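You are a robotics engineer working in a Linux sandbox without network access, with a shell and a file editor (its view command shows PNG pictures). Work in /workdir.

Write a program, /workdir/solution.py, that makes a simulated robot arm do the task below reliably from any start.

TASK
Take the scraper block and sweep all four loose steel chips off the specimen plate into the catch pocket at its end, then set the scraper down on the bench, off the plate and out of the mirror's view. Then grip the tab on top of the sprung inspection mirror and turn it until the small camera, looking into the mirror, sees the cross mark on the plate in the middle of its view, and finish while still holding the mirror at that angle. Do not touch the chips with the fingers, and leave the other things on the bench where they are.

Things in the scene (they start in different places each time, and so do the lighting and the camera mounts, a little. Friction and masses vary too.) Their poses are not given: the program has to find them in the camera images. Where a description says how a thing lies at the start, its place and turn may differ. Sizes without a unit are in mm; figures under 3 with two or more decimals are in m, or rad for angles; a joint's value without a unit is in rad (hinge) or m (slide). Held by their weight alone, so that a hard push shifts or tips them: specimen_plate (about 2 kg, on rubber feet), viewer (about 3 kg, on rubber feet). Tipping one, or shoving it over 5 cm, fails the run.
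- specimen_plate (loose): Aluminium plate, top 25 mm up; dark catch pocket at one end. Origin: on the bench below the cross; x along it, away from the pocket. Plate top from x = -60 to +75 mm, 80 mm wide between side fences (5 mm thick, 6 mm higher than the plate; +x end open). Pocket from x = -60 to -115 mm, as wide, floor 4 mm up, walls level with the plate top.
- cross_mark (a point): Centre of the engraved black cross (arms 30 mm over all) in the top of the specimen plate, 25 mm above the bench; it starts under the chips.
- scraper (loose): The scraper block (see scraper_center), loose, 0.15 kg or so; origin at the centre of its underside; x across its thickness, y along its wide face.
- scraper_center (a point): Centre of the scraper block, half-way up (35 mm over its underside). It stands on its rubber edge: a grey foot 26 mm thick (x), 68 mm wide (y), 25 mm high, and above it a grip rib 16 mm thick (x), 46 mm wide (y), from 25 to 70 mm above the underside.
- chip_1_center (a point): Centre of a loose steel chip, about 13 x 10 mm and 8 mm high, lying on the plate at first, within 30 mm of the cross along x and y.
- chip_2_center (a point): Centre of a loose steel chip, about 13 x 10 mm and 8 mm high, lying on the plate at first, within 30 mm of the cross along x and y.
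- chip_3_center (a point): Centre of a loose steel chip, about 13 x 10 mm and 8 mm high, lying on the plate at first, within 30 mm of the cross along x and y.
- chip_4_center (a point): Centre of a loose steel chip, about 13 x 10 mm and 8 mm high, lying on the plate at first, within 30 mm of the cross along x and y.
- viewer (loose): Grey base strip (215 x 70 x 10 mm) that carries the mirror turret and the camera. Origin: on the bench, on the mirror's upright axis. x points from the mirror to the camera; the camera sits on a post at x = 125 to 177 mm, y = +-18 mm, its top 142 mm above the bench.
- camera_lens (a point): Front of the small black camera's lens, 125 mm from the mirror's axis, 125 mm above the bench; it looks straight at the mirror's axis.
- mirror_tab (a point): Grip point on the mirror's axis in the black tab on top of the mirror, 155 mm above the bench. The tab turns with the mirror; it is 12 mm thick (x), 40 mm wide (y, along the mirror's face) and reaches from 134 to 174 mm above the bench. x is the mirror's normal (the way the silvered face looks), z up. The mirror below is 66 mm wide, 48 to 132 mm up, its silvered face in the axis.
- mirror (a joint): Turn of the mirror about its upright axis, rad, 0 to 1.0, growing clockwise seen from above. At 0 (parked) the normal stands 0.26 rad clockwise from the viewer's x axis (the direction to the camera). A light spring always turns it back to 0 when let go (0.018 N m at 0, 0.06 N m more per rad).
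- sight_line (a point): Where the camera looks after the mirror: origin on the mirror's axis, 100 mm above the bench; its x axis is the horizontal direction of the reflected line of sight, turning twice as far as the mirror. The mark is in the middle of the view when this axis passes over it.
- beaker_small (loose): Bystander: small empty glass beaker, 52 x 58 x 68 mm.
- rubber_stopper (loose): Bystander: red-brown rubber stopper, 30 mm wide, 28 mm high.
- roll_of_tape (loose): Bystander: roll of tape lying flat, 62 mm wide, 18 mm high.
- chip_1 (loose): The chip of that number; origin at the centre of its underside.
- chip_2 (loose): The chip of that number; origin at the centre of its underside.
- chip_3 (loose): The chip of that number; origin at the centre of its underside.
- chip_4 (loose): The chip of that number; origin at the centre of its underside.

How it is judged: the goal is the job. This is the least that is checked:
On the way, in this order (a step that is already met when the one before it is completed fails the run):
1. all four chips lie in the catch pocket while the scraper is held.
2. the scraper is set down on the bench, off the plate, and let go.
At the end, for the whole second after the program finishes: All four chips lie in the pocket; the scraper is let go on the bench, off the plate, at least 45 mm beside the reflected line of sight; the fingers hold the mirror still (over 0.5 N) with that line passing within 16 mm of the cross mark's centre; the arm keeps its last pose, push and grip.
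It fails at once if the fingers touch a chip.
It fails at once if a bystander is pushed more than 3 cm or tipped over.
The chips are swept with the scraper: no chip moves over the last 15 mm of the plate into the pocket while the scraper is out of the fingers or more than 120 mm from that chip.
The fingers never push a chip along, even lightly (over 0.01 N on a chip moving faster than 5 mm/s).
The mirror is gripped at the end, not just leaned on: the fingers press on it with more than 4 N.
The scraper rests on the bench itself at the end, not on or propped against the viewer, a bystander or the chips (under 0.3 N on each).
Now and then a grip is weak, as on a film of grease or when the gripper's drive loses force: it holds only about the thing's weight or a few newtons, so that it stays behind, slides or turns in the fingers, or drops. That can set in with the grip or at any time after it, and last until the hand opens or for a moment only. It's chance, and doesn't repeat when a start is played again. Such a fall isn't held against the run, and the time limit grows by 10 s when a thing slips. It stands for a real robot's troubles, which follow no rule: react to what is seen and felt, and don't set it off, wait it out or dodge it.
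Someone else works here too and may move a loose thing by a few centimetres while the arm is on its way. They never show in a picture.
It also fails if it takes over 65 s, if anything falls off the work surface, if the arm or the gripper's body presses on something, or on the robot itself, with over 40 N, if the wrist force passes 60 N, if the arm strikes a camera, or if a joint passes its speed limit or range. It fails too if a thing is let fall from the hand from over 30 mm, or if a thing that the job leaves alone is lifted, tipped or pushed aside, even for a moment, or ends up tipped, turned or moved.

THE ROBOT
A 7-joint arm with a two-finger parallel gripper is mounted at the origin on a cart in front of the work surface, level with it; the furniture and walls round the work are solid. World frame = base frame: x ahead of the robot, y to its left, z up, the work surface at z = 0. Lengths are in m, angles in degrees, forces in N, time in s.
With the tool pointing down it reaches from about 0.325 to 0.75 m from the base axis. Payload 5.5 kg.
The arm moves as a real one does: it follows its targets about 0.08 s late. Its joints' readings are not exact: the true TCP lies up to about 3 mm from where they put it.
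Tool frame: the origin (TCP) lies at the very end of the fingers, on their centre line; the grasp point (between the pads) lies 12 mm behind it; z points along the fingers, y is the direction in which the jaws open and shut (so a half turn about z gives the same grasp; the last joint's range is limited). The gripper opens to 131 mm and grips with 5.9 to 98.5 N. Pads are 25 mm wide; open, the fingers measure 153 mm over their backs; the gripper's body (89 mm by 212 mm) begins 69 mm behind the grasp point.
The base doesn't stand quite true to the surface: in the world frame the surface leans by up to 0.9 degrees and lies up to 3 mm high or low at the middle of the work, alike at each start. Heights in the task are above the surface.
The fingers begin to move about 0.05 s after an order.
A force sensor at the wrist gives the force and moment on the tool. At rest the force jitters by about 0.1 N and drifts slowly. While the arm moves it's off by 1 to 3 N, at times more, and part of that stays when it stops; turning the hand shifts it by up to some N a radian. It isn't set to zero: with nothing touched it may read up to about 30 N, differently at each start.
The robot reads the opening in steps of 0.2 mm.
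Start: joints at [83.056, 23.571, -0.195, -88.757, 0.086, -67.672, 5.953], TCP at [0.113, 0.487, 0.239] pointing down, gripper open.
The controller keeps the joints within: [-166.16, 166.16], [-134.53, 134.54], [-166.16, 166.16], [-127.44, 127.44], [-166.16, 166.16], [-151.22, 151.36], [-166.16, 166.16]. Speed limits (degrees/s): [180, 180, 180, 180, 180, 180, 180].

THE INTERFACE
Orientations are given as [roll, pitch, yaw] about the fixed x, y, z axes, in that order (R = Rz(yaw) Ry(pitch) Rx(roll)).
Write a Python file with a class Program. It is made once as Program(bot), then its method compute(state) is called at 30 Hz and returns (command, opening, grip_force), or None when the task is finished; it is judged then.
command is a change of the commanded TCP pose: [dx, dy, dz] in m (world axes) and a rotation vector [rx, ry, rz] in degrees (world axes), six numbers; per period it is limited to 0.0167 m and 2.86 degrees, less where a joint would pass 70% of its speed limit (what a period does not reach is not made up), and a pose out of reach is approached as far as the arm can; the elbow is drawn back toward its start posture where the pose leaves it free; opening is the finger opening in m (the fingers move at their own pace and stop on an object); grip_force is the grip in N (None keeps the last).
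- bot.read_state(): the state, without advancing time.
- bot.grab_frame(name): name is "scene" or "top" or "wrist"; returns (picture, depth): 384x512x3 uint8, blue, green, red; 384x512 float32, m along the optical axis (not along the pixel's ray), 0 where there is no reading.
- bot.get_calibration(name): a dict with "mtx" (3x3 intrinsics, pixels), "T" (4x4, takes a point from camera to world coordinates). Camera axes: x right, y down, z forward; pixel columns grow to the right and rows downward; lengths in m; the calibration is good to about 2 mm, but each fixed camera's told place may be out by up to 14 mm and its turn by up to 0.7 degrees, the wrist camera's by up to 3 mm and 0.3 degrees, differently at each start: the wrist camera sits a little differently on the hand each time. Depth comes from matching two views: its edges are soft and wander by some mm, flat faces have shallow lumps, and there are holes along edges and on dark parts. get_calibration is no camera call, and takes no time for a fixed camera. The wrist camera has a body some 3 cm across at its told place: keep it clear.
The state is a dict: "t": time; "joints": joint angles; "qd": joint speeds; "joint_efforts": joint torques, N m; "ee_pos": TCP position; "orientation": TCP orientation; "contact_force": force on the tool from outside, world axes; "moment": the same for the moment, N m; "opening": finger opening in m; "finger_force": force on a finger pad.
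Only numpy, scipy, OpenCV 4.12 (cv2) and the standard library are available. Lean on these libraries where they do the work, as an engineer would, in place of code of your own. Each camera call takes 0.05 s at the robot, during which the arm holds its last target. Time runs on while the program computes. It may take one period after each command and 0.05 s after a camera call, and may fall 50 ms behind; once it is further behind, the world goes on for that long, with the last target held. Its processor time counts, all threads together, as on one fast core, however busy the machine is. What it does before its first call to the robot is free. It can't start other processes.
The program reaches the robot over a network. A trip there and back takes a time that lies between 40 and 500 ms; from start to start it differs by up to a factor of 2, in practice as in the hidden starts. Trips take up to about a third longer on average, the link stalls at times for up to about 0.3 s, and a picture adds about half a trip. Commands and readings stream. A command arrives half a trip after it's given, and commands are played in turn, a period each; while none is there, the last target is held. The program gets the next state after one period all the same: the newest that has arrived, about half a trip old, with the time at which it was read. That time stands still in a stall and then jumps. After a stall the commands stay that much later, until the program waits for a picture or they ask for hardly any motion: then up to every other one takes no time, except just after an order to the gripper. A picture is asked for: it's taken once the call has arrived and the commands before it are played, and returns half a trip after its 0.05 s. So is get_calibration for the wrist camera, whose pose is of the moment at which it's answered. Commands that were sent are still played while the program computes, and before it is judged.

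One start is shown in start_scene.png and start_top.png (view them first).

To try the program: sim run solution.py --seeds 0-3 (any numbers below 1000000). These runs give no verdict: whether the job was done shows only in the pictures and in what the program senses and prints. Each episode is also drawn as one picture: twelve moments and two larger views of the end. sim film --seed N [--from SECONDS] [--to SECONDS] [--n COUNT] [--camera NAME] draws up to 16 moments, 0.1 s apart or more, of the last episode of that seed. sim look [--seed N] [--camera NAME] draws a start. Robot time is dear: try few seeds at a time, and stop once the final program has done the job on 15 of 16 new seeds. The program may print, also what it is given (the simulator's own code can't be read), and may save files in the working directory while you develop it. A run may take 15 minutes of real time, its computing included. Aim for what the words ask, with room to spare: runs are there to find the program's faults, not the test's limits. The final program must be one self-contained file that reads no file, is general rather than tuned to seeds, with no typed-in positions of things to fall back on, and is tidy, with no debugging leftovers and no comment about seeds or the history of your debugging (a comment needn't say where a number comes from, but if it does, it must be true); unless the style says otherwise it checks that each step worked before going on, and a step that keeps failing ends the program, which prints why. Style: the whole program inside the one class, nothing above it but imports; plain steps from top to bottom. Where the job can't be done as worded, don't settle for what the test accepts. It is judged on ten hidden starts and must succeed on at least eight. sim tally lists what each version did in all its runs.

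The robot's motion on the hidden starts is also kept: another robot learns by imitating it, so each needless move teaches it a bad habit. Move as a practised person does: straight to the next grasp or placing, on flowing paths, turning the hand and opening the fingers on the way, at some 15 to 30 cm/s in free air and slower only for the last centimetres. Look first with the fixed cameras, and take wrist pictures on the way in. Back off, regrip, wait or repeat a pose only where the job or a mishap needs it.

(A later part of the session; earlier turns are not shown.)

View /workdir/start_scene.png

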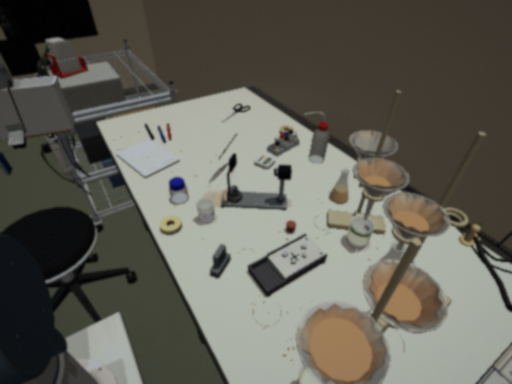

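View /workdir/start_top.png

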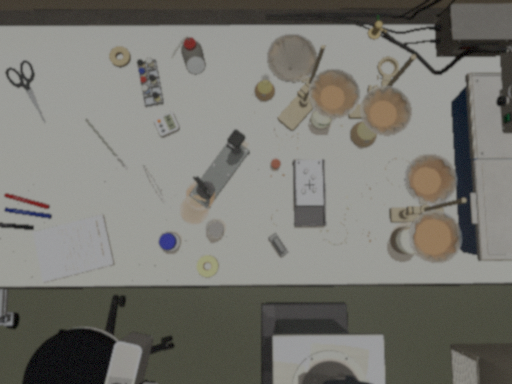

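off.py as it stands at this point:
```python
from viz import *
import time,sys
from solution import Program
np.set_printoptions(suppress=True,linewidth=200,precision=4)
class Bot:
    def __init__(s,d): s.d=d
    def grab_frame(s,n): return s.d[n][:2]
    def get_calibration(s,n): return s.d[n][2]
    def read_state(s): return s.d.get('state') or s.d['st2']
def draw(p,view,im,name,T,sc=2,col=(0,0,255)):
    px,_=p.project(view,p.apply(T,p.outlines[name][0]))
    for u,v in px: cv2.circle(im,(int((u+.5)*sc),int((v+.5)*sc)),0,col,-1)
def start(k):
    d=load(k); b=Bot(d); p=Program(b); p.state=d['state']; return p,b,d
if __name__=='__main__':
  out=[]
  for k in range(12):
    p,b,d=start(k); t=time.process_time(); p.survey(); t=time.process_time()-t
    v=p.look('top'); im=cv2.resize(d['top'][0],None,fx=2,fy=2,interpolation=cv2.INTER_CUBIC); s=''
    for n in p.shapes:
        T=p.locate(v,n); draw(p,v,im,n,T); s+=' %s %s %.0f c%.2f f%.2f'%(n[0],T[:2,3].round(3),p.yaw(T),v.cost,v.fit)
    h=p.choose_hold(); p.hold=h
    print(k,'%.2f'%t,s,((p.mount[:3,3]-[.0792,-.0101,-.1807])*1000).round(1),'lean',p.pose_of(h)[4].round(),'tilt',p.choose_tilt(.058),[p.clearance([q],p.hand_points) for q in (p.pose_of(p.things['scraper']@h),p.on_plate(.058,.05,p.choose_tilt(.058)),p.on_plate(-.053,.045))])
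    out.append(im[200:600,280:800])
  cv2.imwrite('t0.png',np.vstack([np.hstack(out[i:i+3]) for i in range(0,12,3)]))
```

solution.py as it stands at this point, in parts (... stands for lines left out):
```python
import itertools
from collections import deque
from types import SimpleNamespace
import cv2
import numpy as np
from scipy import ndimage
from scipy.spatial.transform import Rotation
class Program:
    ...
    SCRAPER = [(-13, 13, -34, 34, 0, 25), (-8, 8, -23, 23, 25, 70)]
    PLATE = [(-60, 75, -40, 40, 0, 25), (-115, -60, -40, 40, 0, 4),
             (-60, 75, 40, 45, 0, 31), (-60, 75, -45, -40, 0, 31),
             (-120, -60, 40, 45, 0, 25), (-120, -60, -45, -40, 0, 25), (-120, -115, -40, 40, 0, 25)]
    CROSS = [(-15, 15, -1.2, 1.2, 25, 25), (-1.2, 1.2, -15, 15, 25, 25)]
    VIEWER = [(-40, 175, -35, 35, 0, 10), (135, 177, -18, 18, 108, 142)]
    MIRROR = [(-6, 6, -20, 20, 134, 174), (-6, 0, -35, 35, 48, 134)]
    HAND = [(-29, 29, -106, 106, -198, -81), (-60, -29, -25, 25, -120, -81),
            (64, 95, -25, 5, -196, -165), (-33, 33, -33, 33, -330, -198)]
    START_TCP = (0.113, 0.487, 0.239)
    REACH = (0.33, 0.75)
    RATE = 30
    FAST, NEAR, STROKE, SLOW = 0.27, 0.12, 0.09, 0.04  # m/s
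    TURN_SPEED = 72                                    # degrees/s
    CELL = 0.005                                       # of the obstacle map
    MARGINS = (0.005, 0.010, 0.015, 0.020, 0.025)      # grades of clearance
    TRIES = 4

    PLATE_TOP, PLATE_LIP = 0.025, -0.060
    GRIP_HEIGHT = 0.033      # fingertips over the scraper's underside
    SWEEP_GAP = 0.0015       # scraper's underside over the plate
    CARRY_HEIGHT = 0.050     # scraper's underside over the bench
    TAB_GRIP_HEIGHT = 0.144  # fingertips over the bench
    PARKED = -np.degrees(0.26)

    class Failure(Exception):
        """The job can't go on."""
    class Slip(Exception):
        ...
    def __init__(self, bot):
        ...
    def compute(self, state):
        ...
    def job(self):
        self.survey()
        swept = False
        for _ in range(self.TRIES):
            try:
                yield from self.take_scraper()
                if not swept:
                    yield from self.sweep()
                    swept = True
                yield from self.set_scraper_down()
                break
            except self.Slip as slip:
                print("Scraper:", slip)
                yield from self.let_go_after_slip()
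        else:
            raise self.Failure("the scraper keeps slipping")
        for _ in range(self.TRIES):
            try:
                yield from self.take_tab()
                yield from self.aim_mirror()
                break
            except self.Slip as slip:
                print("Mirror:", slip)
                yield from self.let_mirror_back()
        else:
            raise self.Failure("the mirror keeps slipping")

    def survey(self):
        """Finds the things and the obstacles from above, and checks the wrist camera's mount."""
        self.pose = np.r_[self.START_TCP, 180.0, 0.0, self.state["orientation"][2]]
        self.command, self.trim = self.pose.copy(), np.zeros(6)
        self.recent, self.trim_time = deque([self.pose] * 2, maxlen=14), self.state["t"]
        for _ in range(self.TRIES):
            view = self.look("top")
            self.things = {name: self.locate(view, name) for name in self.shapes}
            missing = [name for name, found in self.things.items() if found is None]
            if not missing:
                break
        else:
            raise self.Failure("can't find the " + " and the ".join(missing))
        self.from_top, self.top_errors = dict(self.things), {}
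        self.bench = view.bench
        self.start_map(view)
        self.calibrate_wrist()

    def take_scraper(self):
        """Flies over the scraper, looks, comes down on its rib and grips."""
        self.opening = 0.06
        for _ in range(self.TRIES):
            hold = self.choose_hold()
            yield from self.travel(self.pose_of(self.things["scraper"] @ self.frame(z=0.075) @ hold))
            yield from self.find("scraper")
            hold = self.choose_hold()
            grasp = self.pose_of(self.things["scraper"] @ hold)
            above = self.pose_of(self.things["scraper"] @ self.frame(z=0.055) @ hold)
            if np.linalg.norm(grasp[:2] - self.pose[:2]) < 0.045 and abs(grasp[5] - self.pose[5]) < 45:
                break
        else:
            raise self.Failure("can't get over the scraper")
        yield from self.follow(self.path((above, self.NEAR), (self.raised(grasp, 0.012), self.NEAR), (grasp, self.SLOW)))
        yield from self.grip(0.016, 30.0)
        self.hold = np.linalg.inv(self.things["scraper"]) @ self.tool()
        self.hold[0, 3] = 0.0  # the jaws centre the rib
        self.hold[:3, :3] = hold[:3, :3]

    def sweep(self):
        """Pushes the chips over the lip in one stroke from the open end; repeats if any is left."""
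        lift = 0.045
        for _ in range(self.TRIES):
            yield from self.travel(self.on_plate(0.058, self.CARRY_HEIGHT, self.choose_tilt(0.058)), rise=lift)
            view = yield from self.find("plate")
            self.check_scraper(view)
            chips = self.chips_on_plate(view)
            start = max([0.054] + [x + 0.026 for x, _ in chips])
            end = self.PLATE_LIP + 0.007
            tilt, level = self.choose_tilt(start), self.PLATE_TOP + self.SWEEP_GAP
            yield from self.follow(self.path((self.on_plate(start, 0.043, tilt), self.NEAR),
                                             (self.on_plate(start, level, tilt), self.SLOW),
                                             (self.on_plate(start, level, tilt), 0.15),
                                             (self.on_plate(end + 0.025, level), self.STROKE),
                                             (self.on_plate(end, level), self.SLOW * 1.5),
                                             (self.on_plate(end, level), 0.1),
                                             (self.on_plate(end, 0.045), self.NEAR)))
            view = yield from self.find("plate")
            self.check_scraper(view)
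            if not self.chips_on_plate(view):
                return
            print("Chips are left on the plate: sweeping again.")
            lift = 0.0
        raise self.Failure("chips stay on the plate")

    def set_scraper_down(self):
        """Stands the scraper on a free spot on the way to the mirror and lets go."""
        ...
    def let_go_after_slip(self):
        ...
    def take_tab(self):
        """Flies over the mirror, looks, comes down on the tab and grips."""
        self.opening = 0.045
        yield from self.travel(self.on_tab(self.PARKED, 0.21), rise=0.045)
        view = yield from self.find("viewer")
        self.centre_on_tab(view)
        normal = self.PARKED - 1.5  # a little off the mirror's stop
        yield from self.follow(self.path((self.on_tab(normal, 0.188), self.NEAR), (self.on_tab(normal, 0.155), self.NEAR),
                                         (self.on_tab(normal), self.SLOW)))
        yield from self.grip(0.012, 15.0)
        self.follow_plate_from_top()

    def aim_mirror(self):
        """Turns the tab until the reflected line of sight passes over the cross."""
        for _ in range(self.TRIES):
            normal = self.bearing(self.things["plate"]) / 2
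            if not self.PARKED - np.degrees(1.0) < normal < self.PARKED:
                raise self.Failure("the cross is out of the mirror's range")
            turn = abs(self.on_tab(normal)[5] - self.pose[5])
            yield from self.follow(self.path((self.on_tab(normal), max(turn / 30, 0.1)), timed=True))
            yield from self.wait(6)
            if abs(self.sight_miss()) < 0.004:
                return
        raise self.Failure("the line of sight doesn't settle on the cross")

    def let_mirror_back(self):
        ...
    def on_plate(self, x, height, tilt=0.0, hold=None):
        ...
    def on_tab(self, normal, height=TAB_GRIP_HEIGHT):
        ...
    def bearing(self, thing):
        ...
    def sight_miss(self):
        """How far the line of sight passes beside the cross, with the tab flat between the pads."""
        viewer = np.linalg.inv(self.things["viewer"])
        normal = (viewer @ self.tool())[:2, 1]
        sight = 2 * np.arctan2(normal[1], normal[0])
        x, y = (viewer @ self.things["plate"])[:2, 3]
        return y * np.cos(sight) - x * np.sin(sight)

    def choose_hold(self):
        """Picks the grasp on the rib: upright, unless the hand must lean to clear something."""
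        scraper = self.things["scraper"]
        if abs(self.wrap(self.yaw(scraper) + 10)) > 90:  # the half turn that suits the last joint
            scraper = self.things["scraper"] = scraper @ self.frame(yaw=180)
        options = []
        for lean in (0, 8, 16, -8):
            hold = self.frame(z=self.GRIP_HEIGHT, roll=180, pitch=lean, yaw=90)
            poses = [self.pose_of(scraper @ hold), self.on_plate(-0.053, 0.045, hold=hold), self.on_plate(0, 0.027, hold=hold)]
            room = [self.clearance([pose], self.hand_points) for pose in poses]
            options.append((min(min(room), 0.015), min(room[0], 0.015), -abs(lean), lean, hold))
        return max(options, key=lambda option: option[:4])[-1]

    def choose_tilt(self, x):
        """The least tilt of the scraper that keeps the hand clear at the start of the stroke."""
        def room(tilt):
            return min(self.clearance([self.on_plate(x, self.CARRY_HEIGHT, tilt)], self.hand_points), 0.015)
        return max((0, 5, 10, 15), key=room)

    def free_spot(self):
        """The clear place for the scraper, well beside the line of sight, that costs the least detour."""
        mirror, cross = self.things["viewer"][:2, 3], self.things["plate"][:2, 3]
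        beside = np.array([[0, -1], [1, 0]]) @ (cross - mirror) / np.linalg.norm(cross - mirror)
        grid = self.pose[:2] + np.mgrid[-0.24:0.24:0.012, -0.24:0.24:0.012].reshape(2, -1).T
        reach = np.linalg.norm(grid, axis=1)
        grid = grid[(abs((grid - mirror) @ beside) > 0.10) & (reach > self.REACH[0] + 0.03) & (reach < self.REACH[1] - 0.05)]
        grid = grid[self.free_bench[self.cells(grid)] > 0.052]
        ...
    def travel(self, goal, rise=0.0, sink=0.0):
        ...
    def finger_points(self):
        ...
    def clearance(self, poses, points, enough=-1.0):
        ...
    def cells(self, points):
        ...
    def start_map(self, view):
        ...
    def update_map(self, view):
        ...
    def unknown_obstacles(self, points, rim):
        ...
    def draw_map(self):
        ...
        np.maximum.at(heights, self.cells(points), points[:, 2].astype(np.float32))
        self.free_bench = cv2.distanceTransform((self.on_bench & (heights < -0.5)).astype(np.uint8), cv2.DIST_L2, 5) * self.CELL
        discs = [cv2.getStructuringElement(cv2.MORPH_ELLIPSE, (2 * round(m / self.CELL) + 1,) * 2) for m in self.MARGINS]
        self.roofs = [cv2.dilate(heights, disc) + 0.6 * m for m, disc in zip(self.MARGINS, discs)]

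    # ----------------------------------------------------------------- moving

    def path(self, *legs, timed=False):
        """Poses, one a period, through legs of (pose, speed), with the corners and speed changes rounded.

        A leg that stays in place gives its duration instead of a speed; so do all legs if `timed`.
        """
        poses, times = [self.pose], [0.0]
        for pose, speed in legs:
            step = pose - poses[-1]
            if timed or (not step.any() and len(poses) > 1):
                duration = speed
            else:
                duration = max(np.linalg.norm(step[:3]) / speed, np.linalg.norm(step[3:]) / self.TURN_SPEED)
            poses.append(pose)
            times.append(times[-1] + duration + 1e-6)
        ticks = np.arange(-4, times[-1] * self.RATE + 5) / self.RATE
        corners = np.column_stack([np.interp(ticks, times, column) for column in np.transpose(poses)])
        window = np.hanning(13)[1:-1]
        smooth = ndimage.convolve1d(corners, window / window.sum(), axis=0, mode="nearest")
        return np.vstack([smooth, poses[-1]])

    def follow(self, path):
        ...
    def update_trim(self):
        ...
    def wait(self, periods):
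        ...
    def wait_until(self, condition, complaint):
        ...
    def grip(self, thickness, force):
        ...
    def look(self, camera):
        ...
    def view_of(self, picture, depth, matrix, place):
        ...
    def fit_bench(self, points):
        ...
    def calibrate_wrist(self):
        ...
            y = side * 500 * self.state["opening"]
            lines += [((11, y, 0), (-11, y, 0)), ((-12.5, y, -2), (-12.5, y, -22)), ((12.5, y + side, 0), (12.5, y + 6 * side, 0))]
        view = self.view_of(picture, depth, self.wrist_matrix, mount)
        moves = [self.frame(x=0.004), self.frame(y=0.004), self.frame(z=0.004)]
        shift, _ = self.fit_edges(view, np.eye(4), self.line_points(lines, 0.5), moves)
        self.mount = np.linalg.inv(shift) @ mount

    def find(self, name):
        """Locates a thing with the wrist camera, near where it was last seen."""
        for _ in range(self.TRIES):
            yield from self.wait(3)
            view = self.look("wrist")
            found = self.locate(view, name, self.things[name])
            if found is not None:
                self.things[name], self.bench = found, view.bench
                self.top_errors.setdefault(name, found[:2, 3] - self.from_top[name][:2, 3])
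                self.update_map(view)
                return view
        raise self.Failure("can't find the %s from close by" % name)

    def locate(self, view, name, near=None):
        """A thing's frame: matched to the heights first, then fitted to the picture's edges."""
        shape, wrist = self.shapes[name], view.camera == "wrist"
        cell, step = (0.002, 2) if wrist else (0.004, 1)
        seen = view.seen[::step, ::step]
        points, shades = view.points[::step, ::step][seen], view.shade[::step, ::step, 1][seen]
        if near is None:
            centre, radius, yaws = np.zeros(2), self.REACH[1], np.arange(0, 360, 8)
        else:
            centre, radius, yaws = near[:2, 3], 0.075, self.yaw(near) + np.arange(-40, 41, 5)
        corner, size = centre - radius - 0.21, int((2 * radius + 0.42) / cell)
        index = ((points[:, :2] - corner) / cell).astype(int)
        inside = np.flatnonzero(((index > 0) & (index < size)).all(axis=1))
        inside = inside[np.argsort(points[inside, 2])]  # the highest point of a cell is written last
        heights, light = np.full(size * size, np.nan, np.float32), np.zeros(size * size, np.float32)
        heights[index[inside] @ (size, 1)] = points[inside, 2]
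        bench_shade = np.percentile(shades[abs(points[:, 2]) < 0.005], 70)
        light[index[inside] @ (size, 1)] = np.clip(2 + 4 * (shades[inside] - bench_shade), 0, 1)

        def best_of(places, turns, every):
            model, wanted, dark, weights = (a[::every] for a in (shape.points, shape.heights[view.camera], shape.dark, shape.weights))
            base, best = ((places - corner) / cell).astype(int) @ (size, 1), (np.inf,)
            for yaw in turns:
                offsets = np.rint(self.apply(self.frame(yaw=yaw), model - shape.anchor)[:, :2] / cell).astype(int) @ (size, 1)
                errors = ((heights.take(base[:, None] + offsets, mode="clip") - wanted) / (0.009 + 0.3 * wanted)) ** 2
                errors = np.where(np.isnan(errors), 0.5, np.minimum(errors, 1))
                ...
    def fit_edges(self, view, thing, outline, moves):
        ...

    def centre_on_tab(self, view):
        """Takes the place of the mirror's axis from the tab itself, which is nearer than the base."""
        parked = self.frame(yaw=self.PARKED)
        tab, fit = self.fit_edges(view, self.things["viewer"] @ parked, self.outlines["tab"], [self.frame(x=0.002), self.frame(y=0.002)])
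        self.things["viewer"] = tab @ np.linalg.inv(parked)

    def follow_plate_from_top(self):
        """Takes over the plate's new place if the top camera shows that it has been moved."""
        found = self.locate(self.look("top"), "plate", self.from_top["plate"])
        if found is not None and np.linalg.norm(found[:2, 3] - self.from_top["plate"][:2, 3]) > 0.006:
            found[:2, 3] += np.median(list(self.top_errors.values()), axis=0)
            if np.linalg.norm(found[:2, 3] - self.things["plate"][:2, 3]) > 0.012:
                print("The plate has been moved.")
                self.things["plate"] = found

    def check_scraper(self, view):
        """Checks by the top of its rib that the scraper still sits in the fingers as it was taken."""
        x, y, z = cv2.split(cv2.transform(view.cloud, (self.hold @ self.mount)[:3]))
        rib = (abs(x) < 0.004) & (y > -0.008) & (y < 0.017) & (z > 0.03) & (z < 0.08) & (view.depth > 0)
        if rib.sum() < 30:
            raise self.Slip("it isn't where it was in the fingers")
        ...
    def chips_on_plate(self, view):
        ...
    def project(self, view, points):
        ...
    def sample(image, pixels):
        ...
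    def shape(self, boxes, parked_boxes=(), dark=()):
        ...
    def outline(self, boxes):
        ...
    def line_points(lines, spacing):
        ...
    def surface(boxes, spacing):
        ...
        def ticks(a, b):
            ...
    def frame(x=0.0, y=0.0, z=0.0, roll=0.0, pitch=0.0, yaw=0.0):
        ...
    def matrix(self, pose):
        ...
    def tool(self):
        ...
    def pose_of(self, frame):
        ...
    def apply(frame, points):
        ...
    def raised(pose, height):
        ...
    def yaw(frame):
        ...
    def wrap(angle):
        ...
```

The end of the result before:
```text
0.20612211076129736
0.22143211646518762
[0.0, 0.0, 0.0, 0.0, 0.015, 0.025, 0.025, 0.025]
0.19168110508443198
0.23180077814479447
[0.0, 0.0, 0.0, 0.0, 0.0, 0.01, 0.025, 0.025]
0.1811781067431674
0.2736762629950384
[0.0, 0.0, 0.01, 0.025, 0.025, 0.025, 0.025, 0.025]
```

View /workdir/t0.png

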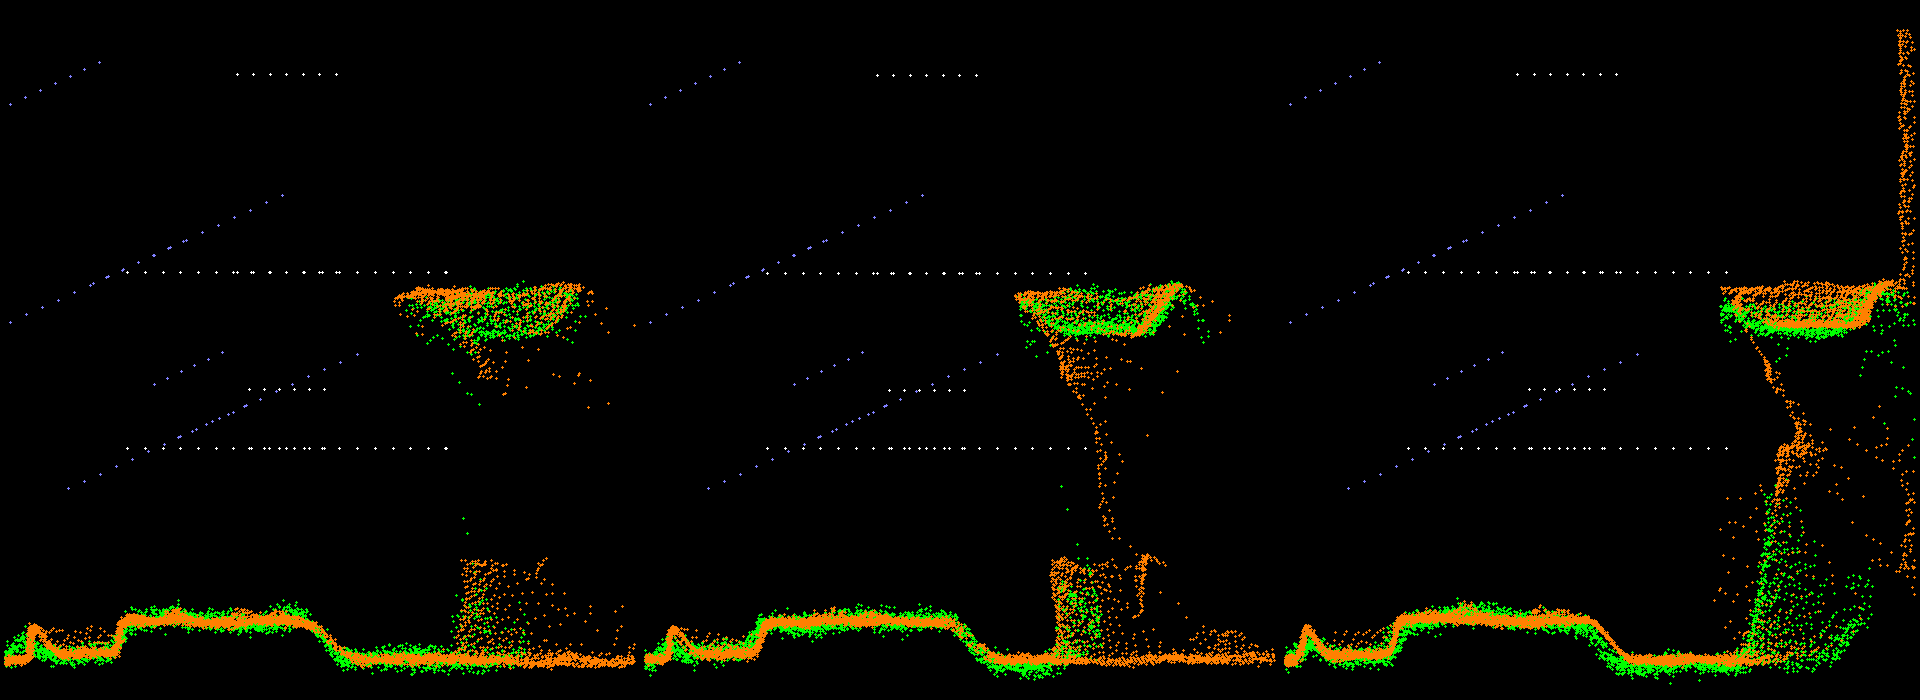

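```bash
cd /workdir; cat > ed.py <<'E'
class Ed:
    def __init__(s): s.s=open('solution.py').read()
    def rep(s,a,b):
        assert s.s.count(a)==1,(s.s.count(a),a)
        s.s=s.s.replace(a,b)
    def fn(s,name,new):
        import re
        a=s.s.index('    def %s('%name); m=re.search(r'\n\n    (def |@|# ---)',s.s[a:])
        s.s=s.s[:a]+new.strip('\n')+s.s[a+m.start():]
    def save(s): open('solution.py','w').write(s.s)
E
python3 - <<'E'
from ed import Ed
e=Ed()
e.fn('take_scraper','''
    def take_scraper(self):
        """Flies over the scraper, looks, comes down on its rib and grips."""
        self.opening = 0.06
        hold = self.choose_hold()
        hovers = [self.pose_of(self.things["scraper"] @ self.frame(z=z) @ hold) for z in (0.075, 0.095, 0.115)]
        yield from self.travel(max(hovers, key=lambda pose: min(self.clearance([pose], self.hand_points), 0.02)))
        yield from self.find("scraper")
        hold = self.choose_hold()
        yield from self.travel(self.pose_of(self.things["scraper"] @ hold), sink=0.055)
        yield from self.grip(0.016, 30.0)
        self.hold = hold.copy()
        self.hold[1:3, 3] = (np.linalg.inv(self.things["scraper"]) @ self.tool())[1:3, 3]
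''')
e.fn('choose_hold','''
    def choose_hold(self):
        """Picks the grasp on the rib: upright and with little turning, unless the hand must lean clear."""
        best = None
        for scraper in (self.things["scraper"], self.things["scraper"] @ self.frame(yaw=180)):
            for lean in (0, 8, -8, 16, -16, 24, -24, 32):
                height = self.GRIP_HEIGHT + 0.0125 * np.sin(np.radians(abs(lean)))
                hold = self.frame(z=height, roll=180, pitch=lean, yaw=90)
                grasp, finish = self.pose_of(scraper @ hold), self.on_plate(self.STROKE_END, 0.045, hold=hold)
                if abs(grasp[5] - np.degrees(np.arctan2(grasp[1], grasp[0]))) > 145:  # the last joint's range
                    continue
                rooms = [min(self.clearance([pose], self.hand_points), 0.015)
                         for pose in (grasp, finish, self.on_plate(-0.02, self.PLATE_TOP, hold=hold))]
                effort = abs(grasp[5] - self.pose[5]) + abs(grasp[5] - finish[5]) + 5 * abs(lean)
                merit = (min(rooms), rooms[0], -effort)
                if best is None or merit > best[0]:
                    best = (merit, scraper, hold)
                if min(rooms) >= 0.015:
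                    break
        _, self.things["scraper"], hold = best
        return hold
''')
e.fn('choose_tilt','''
    def choose_tilt(self, x):
        """The least tilt of the scraper that keeps the hand clear at the start of the stroke."""
        def room(tilt):
            poses = [self.on_plate(x, height, tilt) for height in (self.PLATE_TOP, self.CARRY_HEIGHT)]
            return min(self.clearance(poses, self.hand_points), 0.02)
        return max(range(0, 40, 5), key=room)
''')
e.fn('sweep','''
    def sweep(self):
        """Pushes the chips over the lip in one stroke from the open end; repeats if any is left."""
        rise, level = 0.045, self.PLATE_TOP + self.SWEEP_GAP
        for _ in range(self.TRIES):
            start = self.STROKE_START
            yield from self.travel(self.on_plate(start, self.CARRY_HEIGHT, self.choose_tilt(start)), rise=rise)
            view = yield from self.find("plate")
            self.check_scraper(view)
            start = max([start] + [x + 0.026 for x, _ in self.chips_on_plate(view)])
            tilt, upright = self.choose_tilt(start), self.STROKE_END + 0.025
            legs = [(self.on_plate(start, 0.042, tilt), self.NEAR), (self.on_plate(start, level, tilt), self.SLOW), 0.15]
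            legs += [(self.on_plate(x, level, t), self.STROKE) for x, t in np.linspace((start, tilt), (upright, 0), 5)[1:]]
            legs += [(self.on_plate(self.STROKE_END, level), 1.5 * self.SLOW), 0.1, (self.on_plate(self.STROKE_END, 0.045), self.NEAR)]
            yield from self.follow(self.path(*legs))
            view = yield from self.find("plate")
            self.check_scraper(view)
            if not self.chips_on_plate(view):
                return
            print("Chips are left on the plate: sweeping again.")
            rise = 0.0
        raise self.Failure("chips stay on the plate")
''')
e.rep("    PLATE_TOP, PLATE_LIP = 0.025, -0.060\n","    PLATE_TOP, PLATE_LIP = 0.025, -0.060\n    STROKE_START, STROKE_END = 0.056, -0.053  # scraper's centre along the plate\n")
e.rep('''self, *legs, timed=False''','self, *legs')
e.rep('''        A leg that stays in place gives its duration instead of a speed; so do all legs if `timed`.
        """
        poses, times = [self.pose], [0.0]
        for pose, speed in legs:
            step = pose - poses[-1]
            if timed or (not step.any() and len(poses) > 1):
                duration = speed
            else:
                duration = max(np.linalg.norm(step[:3]) / speed, np.linalg.norm(step[3:]) / self.TURN_SPEED)
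''','''        A plain number in place of a leg keeps the corner sharp for that many seconds.
        """
        poses, times = [self.pose], [0.0]
        for leg in legs:
            if np.isscalar(leg):
                pose, duration = poses[-1], leg
            else:
                pose, speed = leg
                step = pose - poses[-1]
                turn_speed = min(self.TURN_SPEED, 600 * speed)
                duration = max(np.linalg.norm(step[:3]) / speed, np.linalg.norm(step[3:]) / turn_speed)
''')
e.rep('''            turn = abs(self.on_tab(normal)[5] - self.pose[5])
            yield from self.follow(self.path((self.on_tab(normal), max(turn / 30, 0.1)), timed=True))
''','''            yield from self.follow(self.path((self.on_tab(normal), self.SLOW)))
''')
e.rep("self.from_top, self.top_errors = dict(self.things), {}","self.top_view, self.top_error, self.plate_from_top = view, None, self.things[\"plate\"]")
e.fn('find','''
    def find(self, name):
        """Locates a thing with the wrist camera, near where it was last seen."""
        for _ in range(self.TRIES):
            yield from self.wait(3)
            view = self.look("wrist")
            if self.top_error is None:
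                self.correct_top_camera(view)
            found = self.locate(view, name, self.things[name])
            if found is not None:
                self.things[name], self.bench = found, view.bench
                self.update_map(view)
                return view
        raise self.Failure("can't find the %s from close by" % name)

    def correct_top_camera(self, view):
        """Shifts all that the top camera saw so that its heights match the wrist camera's."""
        far = self.top_view.points[self.top_view.seen]
        heights = np.full(self.on_bench.shape, np.nan, np.float32)
        heights[self.cells(far)] = np.clip(far[:, 2], 0, 0.04)
        near = view.points[::5, ::5][view.solid[::5, ::5]]
        near = near[near[:, 2] > -0.01]
        rows, columns = self.cells(near)
        shifts = np.mgrid[-7:8, -7:8].reshape(2, -1).T
        index = rows * heights.shape[1] + columns - (shifts @ (heights.shape[1], 1))[:, None]
        errors = np.minimum(((heights.take(index, mode="clip") - np.clip(near[:, 2], 0, 0.04)) / 0.02) ** 2, 1)
        shift = shifts[np.nanmean(errors, axis=1).argmin()]
        self.top_error = self.frame(*shift * self.CELL)
        to_wrist = view.bench @ self.top_error @ np.linalg.inv(self.bench)
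        self.things = {name: to_wrist @ thing for name, thing in self.things.items()}
        self.obstacles = self.apply(self.top_error, self.obstacles)
        self.on_bench = np.roll(self.on_bench, shift, axis=(0, 1))
        self.top_error = to_wrist
''')
e.fn('follow_plate_from_top','''
    def follow_plate_from_top(self):
        """Takes over the plate's new place if the top camera shows that it has been moved."""
        found = self.locate(self.look("top"), "plate", self.plate_from_top)
        if found is not None and np.linalg.norm((found - self.plate_from_top)[:2, 3]) > 0.006:
            found = self.top_error @ found
            if np.linalg.norm((found - self.things["plate"])[:2, 3]) > 0.012:
                print("The plate has been moved.")
                self.things["plate"] = found
''')
e.save()
E
cat > devtail.py <<'E'

import pickle, time, glob, os
np.set_printoptions(suppress=True,linewidth=200,precision=1)
Base=Program
class Program(Base):
    def __init__(s,bot):
        s.rec=dict(log=[],fr=[]); 
        class B:
            def __getattr__(_,n): return getattr(bot,n)
            def grab_frame(_,n):
                f=bot.grab_frame(n); s.last=f; return f
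        Base.__init__(s,B())
    def compute(s,st):
        try: r=Base.compute(s,st)
        except Exception:
            import traceback; print(traceback.format_exc()); r=None
        s.rec['log'].append((st,s.pose.copy(),s.trim.copy(),s.opening,s.force))
        if r is None:
            try: print('miss mm %.1f'%(s.sight_miss()*1000),'open',st['opening'],'ff %.1f'%st['finger_force'],'t',st['t'])
            except Exception: pass
            s.rec['things']=s.things
            pickle.dump(s.rec,open('/workdir/d/run_%d.pkl'%time.time_ns(),'wb'))
        return r
    def locate(s,v,n,near=None):
        T=Base.locate(s,v,n,near)
        s.rec['fr'].append(dict(f=s.last,cam=v.camera,K=v.matrix,place=v.place,name=n,T=T,near=near,st=s.state,hold=s.hold,mount=getattr(s,'mount',None),pose=s.pose))
        if near is not None: print('%.1f'%s.state['t'],v.camera,n,'c%.2f f%.2f'%(getattr(v,'cost',9),getattr(v,'fit',9)),None if T is None else ('d',(T-near)[:3,3]*1000,round(s.wrap(s.yaw(T)-s.yaw(near)),1)),'err',(s.state['ee_pos']-s.pose[:3])*1000,'pose',s.pose[3:])
        return T
    def correct_top_camera(s,v):
        Base.correct_top_camera(s,v); print('  top shift',(s.top_error@[.5,.2,0,1]-[.5,.2,0,1])[:3]*1000)
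    def check_scraper(s,v):
        s.rib=None
        try: Base.check_scraper(s,v)
        finally: print('  rib',s.rib and np.array(s.rib)*[1,1,1000],'hold',s.hold[:3,3]*1000)
    def chips_on_plate(s,v):
        c=Base.chips_on_plate(s,v); print('  chips',np.round(np.array(c)*1000).tolist()); return c
    def centre_on_tab(s,v):
        a=s.things['viewer']; Base.centre_on_tab(s,v); print('  tab',(np.linalg.inv(a)@s.things['viewer'])[:2,3]*1000)
E
cat > go.sh <<'E'
cat solution.py devtail.py $2 > dev.py; sim run dev.py --seeds $1
E
cat > rv.py <<'E'
from off import *
from types import SimpleNamespace as NS
p=Program(None)
def runs(): return sorted(glob.glob('d/run_*.pkl'))
def pics(r):
    out=[]
    for f in r['fr']:
        if f['cam']!='wrist': continue
        im=cv2.resize((255*(f['f'][0]/255.)**.7).astype(np.uint8),None,fx=2,fy=2,interpolation=cv2.INTER_CUBIC); v=NS(matrix=f['K'],place=f['place'])
        if f['T'] is not None:
            draw(p,v,im,f['name'],f['T'])
            if f['name']=='viewer': draw(p,v,im,'tab',f['T']@p.frame(yaw=p.PARKED),col=(0,255,0))
        if f['hold'] is not None: draw(p,v,im,'scraper',f['place']@np.linalg.inv(f['mount'])@np.linalg.inv(f['hold']),col=(0,255,255))
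        out.append(im[100:640])
    return out
def table(r,t0,t1,step=2):
    for st,pose,trim,o,fo in r['log'][::step]:
        if t0<=st['t']<=t1:
            e=st['orientation']-pose[3:]
            print('%.2f'%st['t'],(pose[:3]*1000).round(0),((st['ee_pos']-pose[:3])*1000).round(1),((e+180)%360-180).round(1),'trim',(trim[:3]*1000).round(1),'F',(st['contact_force']-r['log'][0][0]['contact_force']).round(1),'o %.1f ff %.1f'%(st['opening']*1000,st['finger_force']))
if __name__=='__main__':
    r=pickle.load(open(runs()[int(sys.argv[1])],'rb'))
    if len(sys.argv)>2: table(r,*map(float,sys.argv[2:4]),int(sys.argv[4]) if len(sys.argv)>4 else 2)
    o=pics(r)
    if len(o)%2: o.append(o[0]*0)
    cv2.imwrite('t0.png',np.vstack([np.hstack(o[i:i+2]) for i in range(0,len(o),2)]))
E
python3 off.py | cut -c100-; sh go.sh 1; python3 rv.py -1 0 30 4
```

View /workdir/t0.png

```text
f0.42 [ 0.7 -1.   0.9] lean 0.0 tilt 0 [0.025, 0.025, 0.025]
.51 [0.3 1.8 0.5] lean 0.0 tilt 0 [0.025, 0.025, 0.025]
 f0.48 [ 1.3 -0.7 -0.3] lean 0.0 tilt 0 [0.025, 0.025, 0.025]
.43 [-1.1 -0.2  1.6] lean 0.0 tilt 0 [0.025, 0.025, 0.025]
0.38 [-1.4 -0.3 -2.4] lean 0.0 tilt 0 [0.025, 0.025, 0.025]
0.44 [-3.  -0.9 -1. ] lean 0.0 tilt 0 [0.025, 0.025, 0.025]
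f0.36 [-0.8 -1.1  2.3] lean 0.0 tilt 25 [0.025, 0.025, 0.025]
f0.45 [-0.8  0.6  0.9] lean 0.0 tilt 30 [0.025, 0.025, 0.025]
45 [-0.2  0.7  0.9] lean 24.0 tilt 0 [0.015, 0.025, 0.025]
 f0.43 [-1.1 -1.5  0.5] lean 8.0 tilt 0 [0.025, 0.025, 0.015]
0.44 [ 0.8  1.8 -1.5] lean 0.0 tilt 0 [0.025, 0.025, 0.025]
33 f0.48 [ 1.5 -1.3 -0.9] lean 0.0 tilt 15 [0.025, 0.025, 0.025]
seed 1: ran (9.99 s, 0.13 s of it while the program computed)
  peaks (forces smoothed over 0.04 s; joint_speed as a share of its limit): {'wrist_N': 55.15, 'joint_speed': 0.43}
  printed:
      top shift [  5.  -14.9   7.9]
    2.7 wrist scraper c0.16 f0.60 ('d', array([ 2.6,  1.6, -0. ]), np.float64(2.0)) err [ 0.5  4.3 -0.2] pose [181.    0.4  34. ]
    5.9 wrist plate c0.23 f0.65 ('d', array([ 8.1, -3.2, -0.1]), np.float64(2.2)) err [1.2 2.  2.9] pose [180.6  -0.3 105.8]
      rib [1082.    -1.1   71.2] hold [ 0.  -0.7 31.3]
      chips [[-19.0, 21.0], [-41.0, -16.0], [18.0, -21.0]]
    8.7 wrist plate c0.23 f0.57 ('d', array([ 1. , -1. ,  0.7]), np.float64(-0.0)) err [-3.2 -0.1 -5.9] pose [180.6  -0.  108.1]
      rib [1072.     6.8   73.2] hold [ 0.  -0.7 31.3]
    Scraper: it has slid in the fingers
    Stopped: slip
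    miss mm -66.3 open 0.01584 ff 30.0 t 8.55
seed 1 drawn, picture: /workdir/pics/film_14_1.png
1 run
0.00 [113. 487. 239.] [-1.3 -3.1 -2.9] [0.1 0.4 0. ] trim [0.1 0.3 0.3] F [0. 0. 0.] o 131.2 ff 0.0
0.52 [120. 483. 237.] [-7.8  0.4 -0.5] [0.  0.4 0.7] trim [0.8 1.4 1.3] F [-0.2  0.2 -0. ] o 128.4 ff 0.0
0.66 [143. 470. 228.] [-28.7  14.4   8.3] [0.  0.1 3.2] trim [1.1 1.7 1.6] F [-1.9  0.6 -0.7] o 100.0 ff 0.0
0.79 [173. 454. 217.] [-35.   22.4  14.6] [-0.1 -0.5  4.1] trim [1.1 1.7 1.6] F [-1.  1.  0.] o 69.1 ff 0.0
0.93 [203. 438. 207.] [-32.5  21.3  17.4] [-0.2 -0.7  3.8] trim [1.1 1.7 1.6] F [-1.3  0.1 -0.8] o 60.6 ff 0.0
1.06 [234. 421. 196.] [-32.4  21.4  17.6] [-0.1 -0.7  3.8] trim [1.1 1.7 1.6] F [-2.1 -0.9  1.2] o 60.1 ff 0.0
1.18 [264. 405. 185.] [-34.3  22.4  18.1] [-0.1 -0.7  4. ] trim [1.1 1.7 1.6] F [-2.1 -0.4 -1. ] o 60.1 ff 0.0
1.32 [294. 388. 174.] [-34.3  22.4  18.1] [-0.1 -0.7  4. ] trim [1.1 1.7 1.6] F [-0.2 -0.2  2. ] o 60.1 ff 0.0
1.46 [324. 372. 164.] [-32.9  20.4  16.8] [-0.1 -0.6  3.7] trim [1.1 1.7 1.6] F [ 1.   2.1 -1.3] o 60.1 ff 0.0
1.59 [354. 355. 153.] [-36.2  17.9  15.9] [-0.2 -0.2  3.8] trim [1.1 1.7 1.6] F [ 0.9 -0.1 -2.3] o 60.1 ff 0.0
1.72 [384. 339. 142.] [-44.5  25.1  19.2] [-0.1 -0.4  4.9] trim [1.1 1.7 1.6] F [-2.  -0.3 -0.5] o 60.1 ff 0.0
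1.85 [415. 322. 131.] [-44.   23.9  18.9] [-0.2 -0.3  4.8] trim [1.1 1.7 1.6] F [0.3 1.1 3.7] o 60.1 ff 0.0
1.98 [445. 306. 121.] [-42.9  22.   19.2] [-0.3 -0.3  4.6] trim [1.1 1.7 1.6] F [-1.6  0.2  0.6] o 60.1 ff 0.0
2.12 [475. 290. 110.] [-39.5  18.5  19. ] [-0.4 -0.3  4.1] trim [1.1 1.7 1.6] F [-1.4  1.8  0.3] o 60.1 ff 0.0
2.26 [495. 278. 103.] [-30.3  14.5  15.4] [-0.4 -0.4  3.2] trim [1.1 1.7 1.6] F [ 1.6  1.4 -0. ] o 60.1 ff 0.0
2.38 [500. 276. 101.] [-9.7  3.2  7.2] [-0.2 -0.4  0.8] trim [0.9 2.4 0.4] F [ 0.8 -0.1  0.5] o 60.1 ff 0.0
2.52 [500. 276. 101.] [ 2.  -3.3  1.3] [-0.1 -0.2 -0.5] trim [ 0.8  3.5 -0.6] F [-0.1 -0.7  0.3] o 60.1 ff 0.0
2.82 [501. 274.  98.] [-0.6  6.7  2.6] [ 0.2 -0.1 -0.2] trim [ 0.   2.3 -0.3] F [-1.  -0.2  0.5] o 60.1 ff 0.0
2.94 [505. 266.  85.] [-2.9 12.7 15.2] [ 0.4 -0.2 -1.2] trim [-0.7  1.1 -0.1] F [-1.8  0.3  1.1] o 60.1 ff 0.0
3.09 [506. 264.  68.] [-0.4  5.4 19.4] [ 0.1 -0.2 -0.6] trim [-1.1  0.7 -0. ] F [-1.2 -0.5 -1.2] o 60.1 ff 0.0
3.23 [506. 264.  53.] [-0.4 -0.5 16. ] [ 0.   0.2 -0.2] trim [-1.3  0.6 -0. ] F [ 0.6 -0.4 -1.3] o 60.1 ff 0.0
3.35 [506. 264.  42.] [-1.1  0.5 12.2] [0.1 0.2 0. ] trim [-0.9  0.6 -0. ] F [-2.1 -1.  -0.6] o 60.1 ff 0.0
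3.48 [506. 264.  36.] [-1.3  0.7  6.3] [0.  0.1 0.2] trim [-0.4  0.3 -0. ] F [-0.4  0.  -0.4] o 60.1 ff 0.0
3.62 [506. 264.  33.] [-0.3  0.4  2.4] [-0.   0.   0.2] trim [-0.1  0.1 -0. ] F [-0.2 -0.1 -0.9] o 60.1 ff 0.0
3.76 [506. 264.  33.] [0.3 0.1 0. ] [-0.  -0.1  0. ] trim [-0.2  0.  -0. ] F [-0.5 -0.1 -0.6] o 60.1 ff 0.0
3.89 [506. 264.  33.] [ 0.2 -0.  -0.7] [-0. -0. -0.] trim [-0.3  0.   0.1] F [-0.8 -0.1 -0.2] o 57.3 ff 0.0
4.02 [506. 264.  33.] [-0.3 -0.3 -1.4] [-0.   0.1 -0. ] trim [-0.3  0.1  0.6] F [-0.9  0.1 -0.2] o 32.7 ff 0.0
4.16 [506. 264.  34.] [-0.8 -0.8 -3.4] [-0.   0.2 -0. ] trim [-0.1  0.4  1.4] F [-0.6 -1.4  5.6] o 15.8 ff 30.0
4.28 [506. 264.  46.] [ -1.1  -0.4 -14.9] [ 0.   0.2 -0. ] trim [0.3 0.6 2.2] F [-1.1 -0.3 -2.9] o 15.8 ff 30.0
4.42 [507. 262.  67.] [ -2.7   0.7 -26.2] [ 0.   0.2 -0.8] trim [0.3 0.6 2.2] F [-0.3 -0.6 -2.3] o 15.8 ff 30.0
4.55 [512. 252.  78.] [ -6.5  10.4 -14.2] [-0.   0.1 -5.9] trim [1.  1.  2.2] F [1.4 0.3 0.3] o 15.8 ff 30.0
4.68 [519. 235.  79.] [-7.5 23.3  1.5] [ -0.1  -0.4 -10.6] trim [1.  0.9 2.1] F [-1.2 -1.  -1.6] o 15.8 ff 30.0
4.83 [528. 217.  79.] [-5.6 23.3  4.3] [ -0.2  -0.4 -11.1] trim [1.  0.9 2.1] F [-0.1  0.6 -2.7] o 15.8 ff 30.0
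4.96 [536. 199.  79.] [-6.6 21.4  3.6] [ -0.2  -0.2 -11.3] trim [1.  0.9 2.1] F [-2.2 -1.9 -1.8] o 15.8 ff 30.0
5.09 [544. 181.  80.] [-6.4 21.1  3.7] [ -0.2  -0.2 -11.3] trim [1.  0.9 2.1] F [-0.9  0.6 -1.1] o 15.8 ff 30.0
5.22 [552. 164.  80.] [-6.1 22.5  3.7] [ -0.3  -0.2 -11.9] trim [1.  0.9 2.1] F [ 0.1  1.2 -2.2] o 15.8 ff 30.0
5.35 [560. 146.  80.] [-5.5 21.9  3.7] [ -0.4  -0.2 -11.7] trim [1.  0.9 2.1] F [-0.4 -1.7 -1.4] o 15.8 ff 30.0
5.48 [565. 136.  80.] [-2.3 14.4  3.9] [-0.4 -0.1 -8. ] trim [0.1 0.7 1.2] F [ 0.5  0.7 -1.4] o 15.8 ff 30.0
5.62 [565. 134.  80.] [2.5 0.8 3.7] [-0.3 -0.  -2.2] trim [-1.1  1.1  0. ] F [ 0.2  0.1 -1.9] o 15.8 ff 30.0
5.76 [566. 134.  80.] [ 2.5 -0.2  3.9] [-0.3 -0.  -0.1] trim [-2.1  1.4 -1.2] F [ 0.2  1.5 -2. ] o 15.8 ff 30.0
6.01 [568. 134.  78.] [-3.1  1.7  2.7] [ 0.2 -0.1 -0.1] trim [-1.9  0.6 -1.6] F [ 0.6  0.7 -1. ] o 15.8 ff 30.0
6.13 [572. 134.  71.] [-7.8  0.5  6.3] [ 0.5 -0.2 -1.2] trim [-0.9  0.4 -1.2] F [ 0.3  0.8 -1.4] o 15.8 ff 30.0
6.28 [573. 134.  65.] [-3.4  1.5  5.2] [ 0.3 -0.3 -0.6] trim [ 0.   0.2 -0.6] F [ 0.8  1.1 -1.1] o 15.8 ff 30.0
6.42 [573. 133.  60.] [-0.9  0.6  3.7] [ 0.2 -0.1 -0.1] trim [ 0.7 -0.3 -0.5] F [ 0.6  1.  -1.3] o 15.8 ff 30.0
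6.55 [572. 133.  57.] [ 2.3 -0.2  4.9] [-0.2  0.2  0.1] trim [ 0.4 -0.4 -0.5] F [-2.5  0.4 24.4] o 15.8 ff 30.1
6.67 [568. 132.  57.] [ 8.  -1.7  2.9] [-0.3  0.5  0.2] trim [-0.7  0.5 -0.5] F [-1.4 -3.2 26.2] o 16.0 ff 30.0
6.81 [558. 129.  57.] [18.   1.2  2.3] [-0.5  0.4  0.2] trim [-1.9  1.7 -0.5] F [ 1.4 -4.3 31.3] o 16.0 ff 30.0
6.94 [546. 125.  57.] [23.8  4.5  1.5] [-0.8  0.2  0. ] trim [-2.5  2.9 -0.7] F [ 8.9  0.2 31.2] o 15.8 ff 30.0
7.08 [535. 121.  57.] [21.8  7.5  1.5] [-0.6 -0.1  0.1] trim [-2.6  3.1 -1.4] F [ 8.6  1.8 29.9] o 15.8 ff 30.0
7.21 [524. 118.  57.] [23.9  9.2  1.4] [-0.5 -0.1  0.1] trim [-2.5  2.7 -2. ] F [10.   3.1 32.2] o 15.8 ff 30.0
7.34 [512. 114.  58.] [25.3  9.7  1.3] [-0.4 -0.1  0.1] trim [-2.3  2.2 -2.6] F [10.6  4.2 36.5] o 15.8 ff 30.0
7.48 [501. 110.  58.] [26.   9.5  1.2] [-0.4 -0.   0.1] trim [-2.2  1.8 -3.2] F [12.9  5.2 40.2] o 15.8 ff 30.0
7.61 [491. 107.  58.] [26.6  9.1  1.1] [-0.4 -0.   0.1] trim [-2.1  1.5 -3.8] F [13.4  5.6 41.8] o 15.8 ff 30.0
7.75 [483. 104.  58.] [24.8  8.1  1. ] [-0.3  0.   0.1] trim [-2.1  1.5 -4.3] F [14.6  4.7 46.4] o 15.8 ff 30.0
7.88 [475. 102.  58.] [25.3  8.   0.9] [-0.3  0.   0.1] trim [-2.1  1.5 -4.8] F [16.6  6.5 48.2] o 15.8 ff 30.0
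8.02 [470. 100.  59.] [24.4  7.6  0.2] [-0.4  0.   0.1] trim [-2.1  1.6 -5. ] F [17.3  7.  53.2] o 15.8 ff 30.0
8.14 [469. 100.  66.] [19.6  6.  -6.7] [-0.3  0.   0. ] trim [-2.5  1.7 -5. ] F [17.6  5.9 49.2] o 15.8 ff 30.0
8.28 [469. 100.  75.] [  8.    3.2 -15.2] [ 0.8 -0.1 -0.1] trim [-3.1  1.5 -5. ] F [2.1 1.7 7.9] o 15.8 ff 30.0
8.42 [469. 100.  76.] [  0.5   2.  -10.4] [ 1.5 -0.2 -0.2] trim [-3.1  0.8 -5. ] F [ 1.6  1.  -0. ] o 15.8 ff 30.0
8.55 [469. 100.  76.] [-1.1  1.  -5.6] [ 1.2 -0.2 -0.2] trim [-3.3  0.3 -5. ] F [ 0.3  1.2 -1. ] o 15.8 ff 30.0
```

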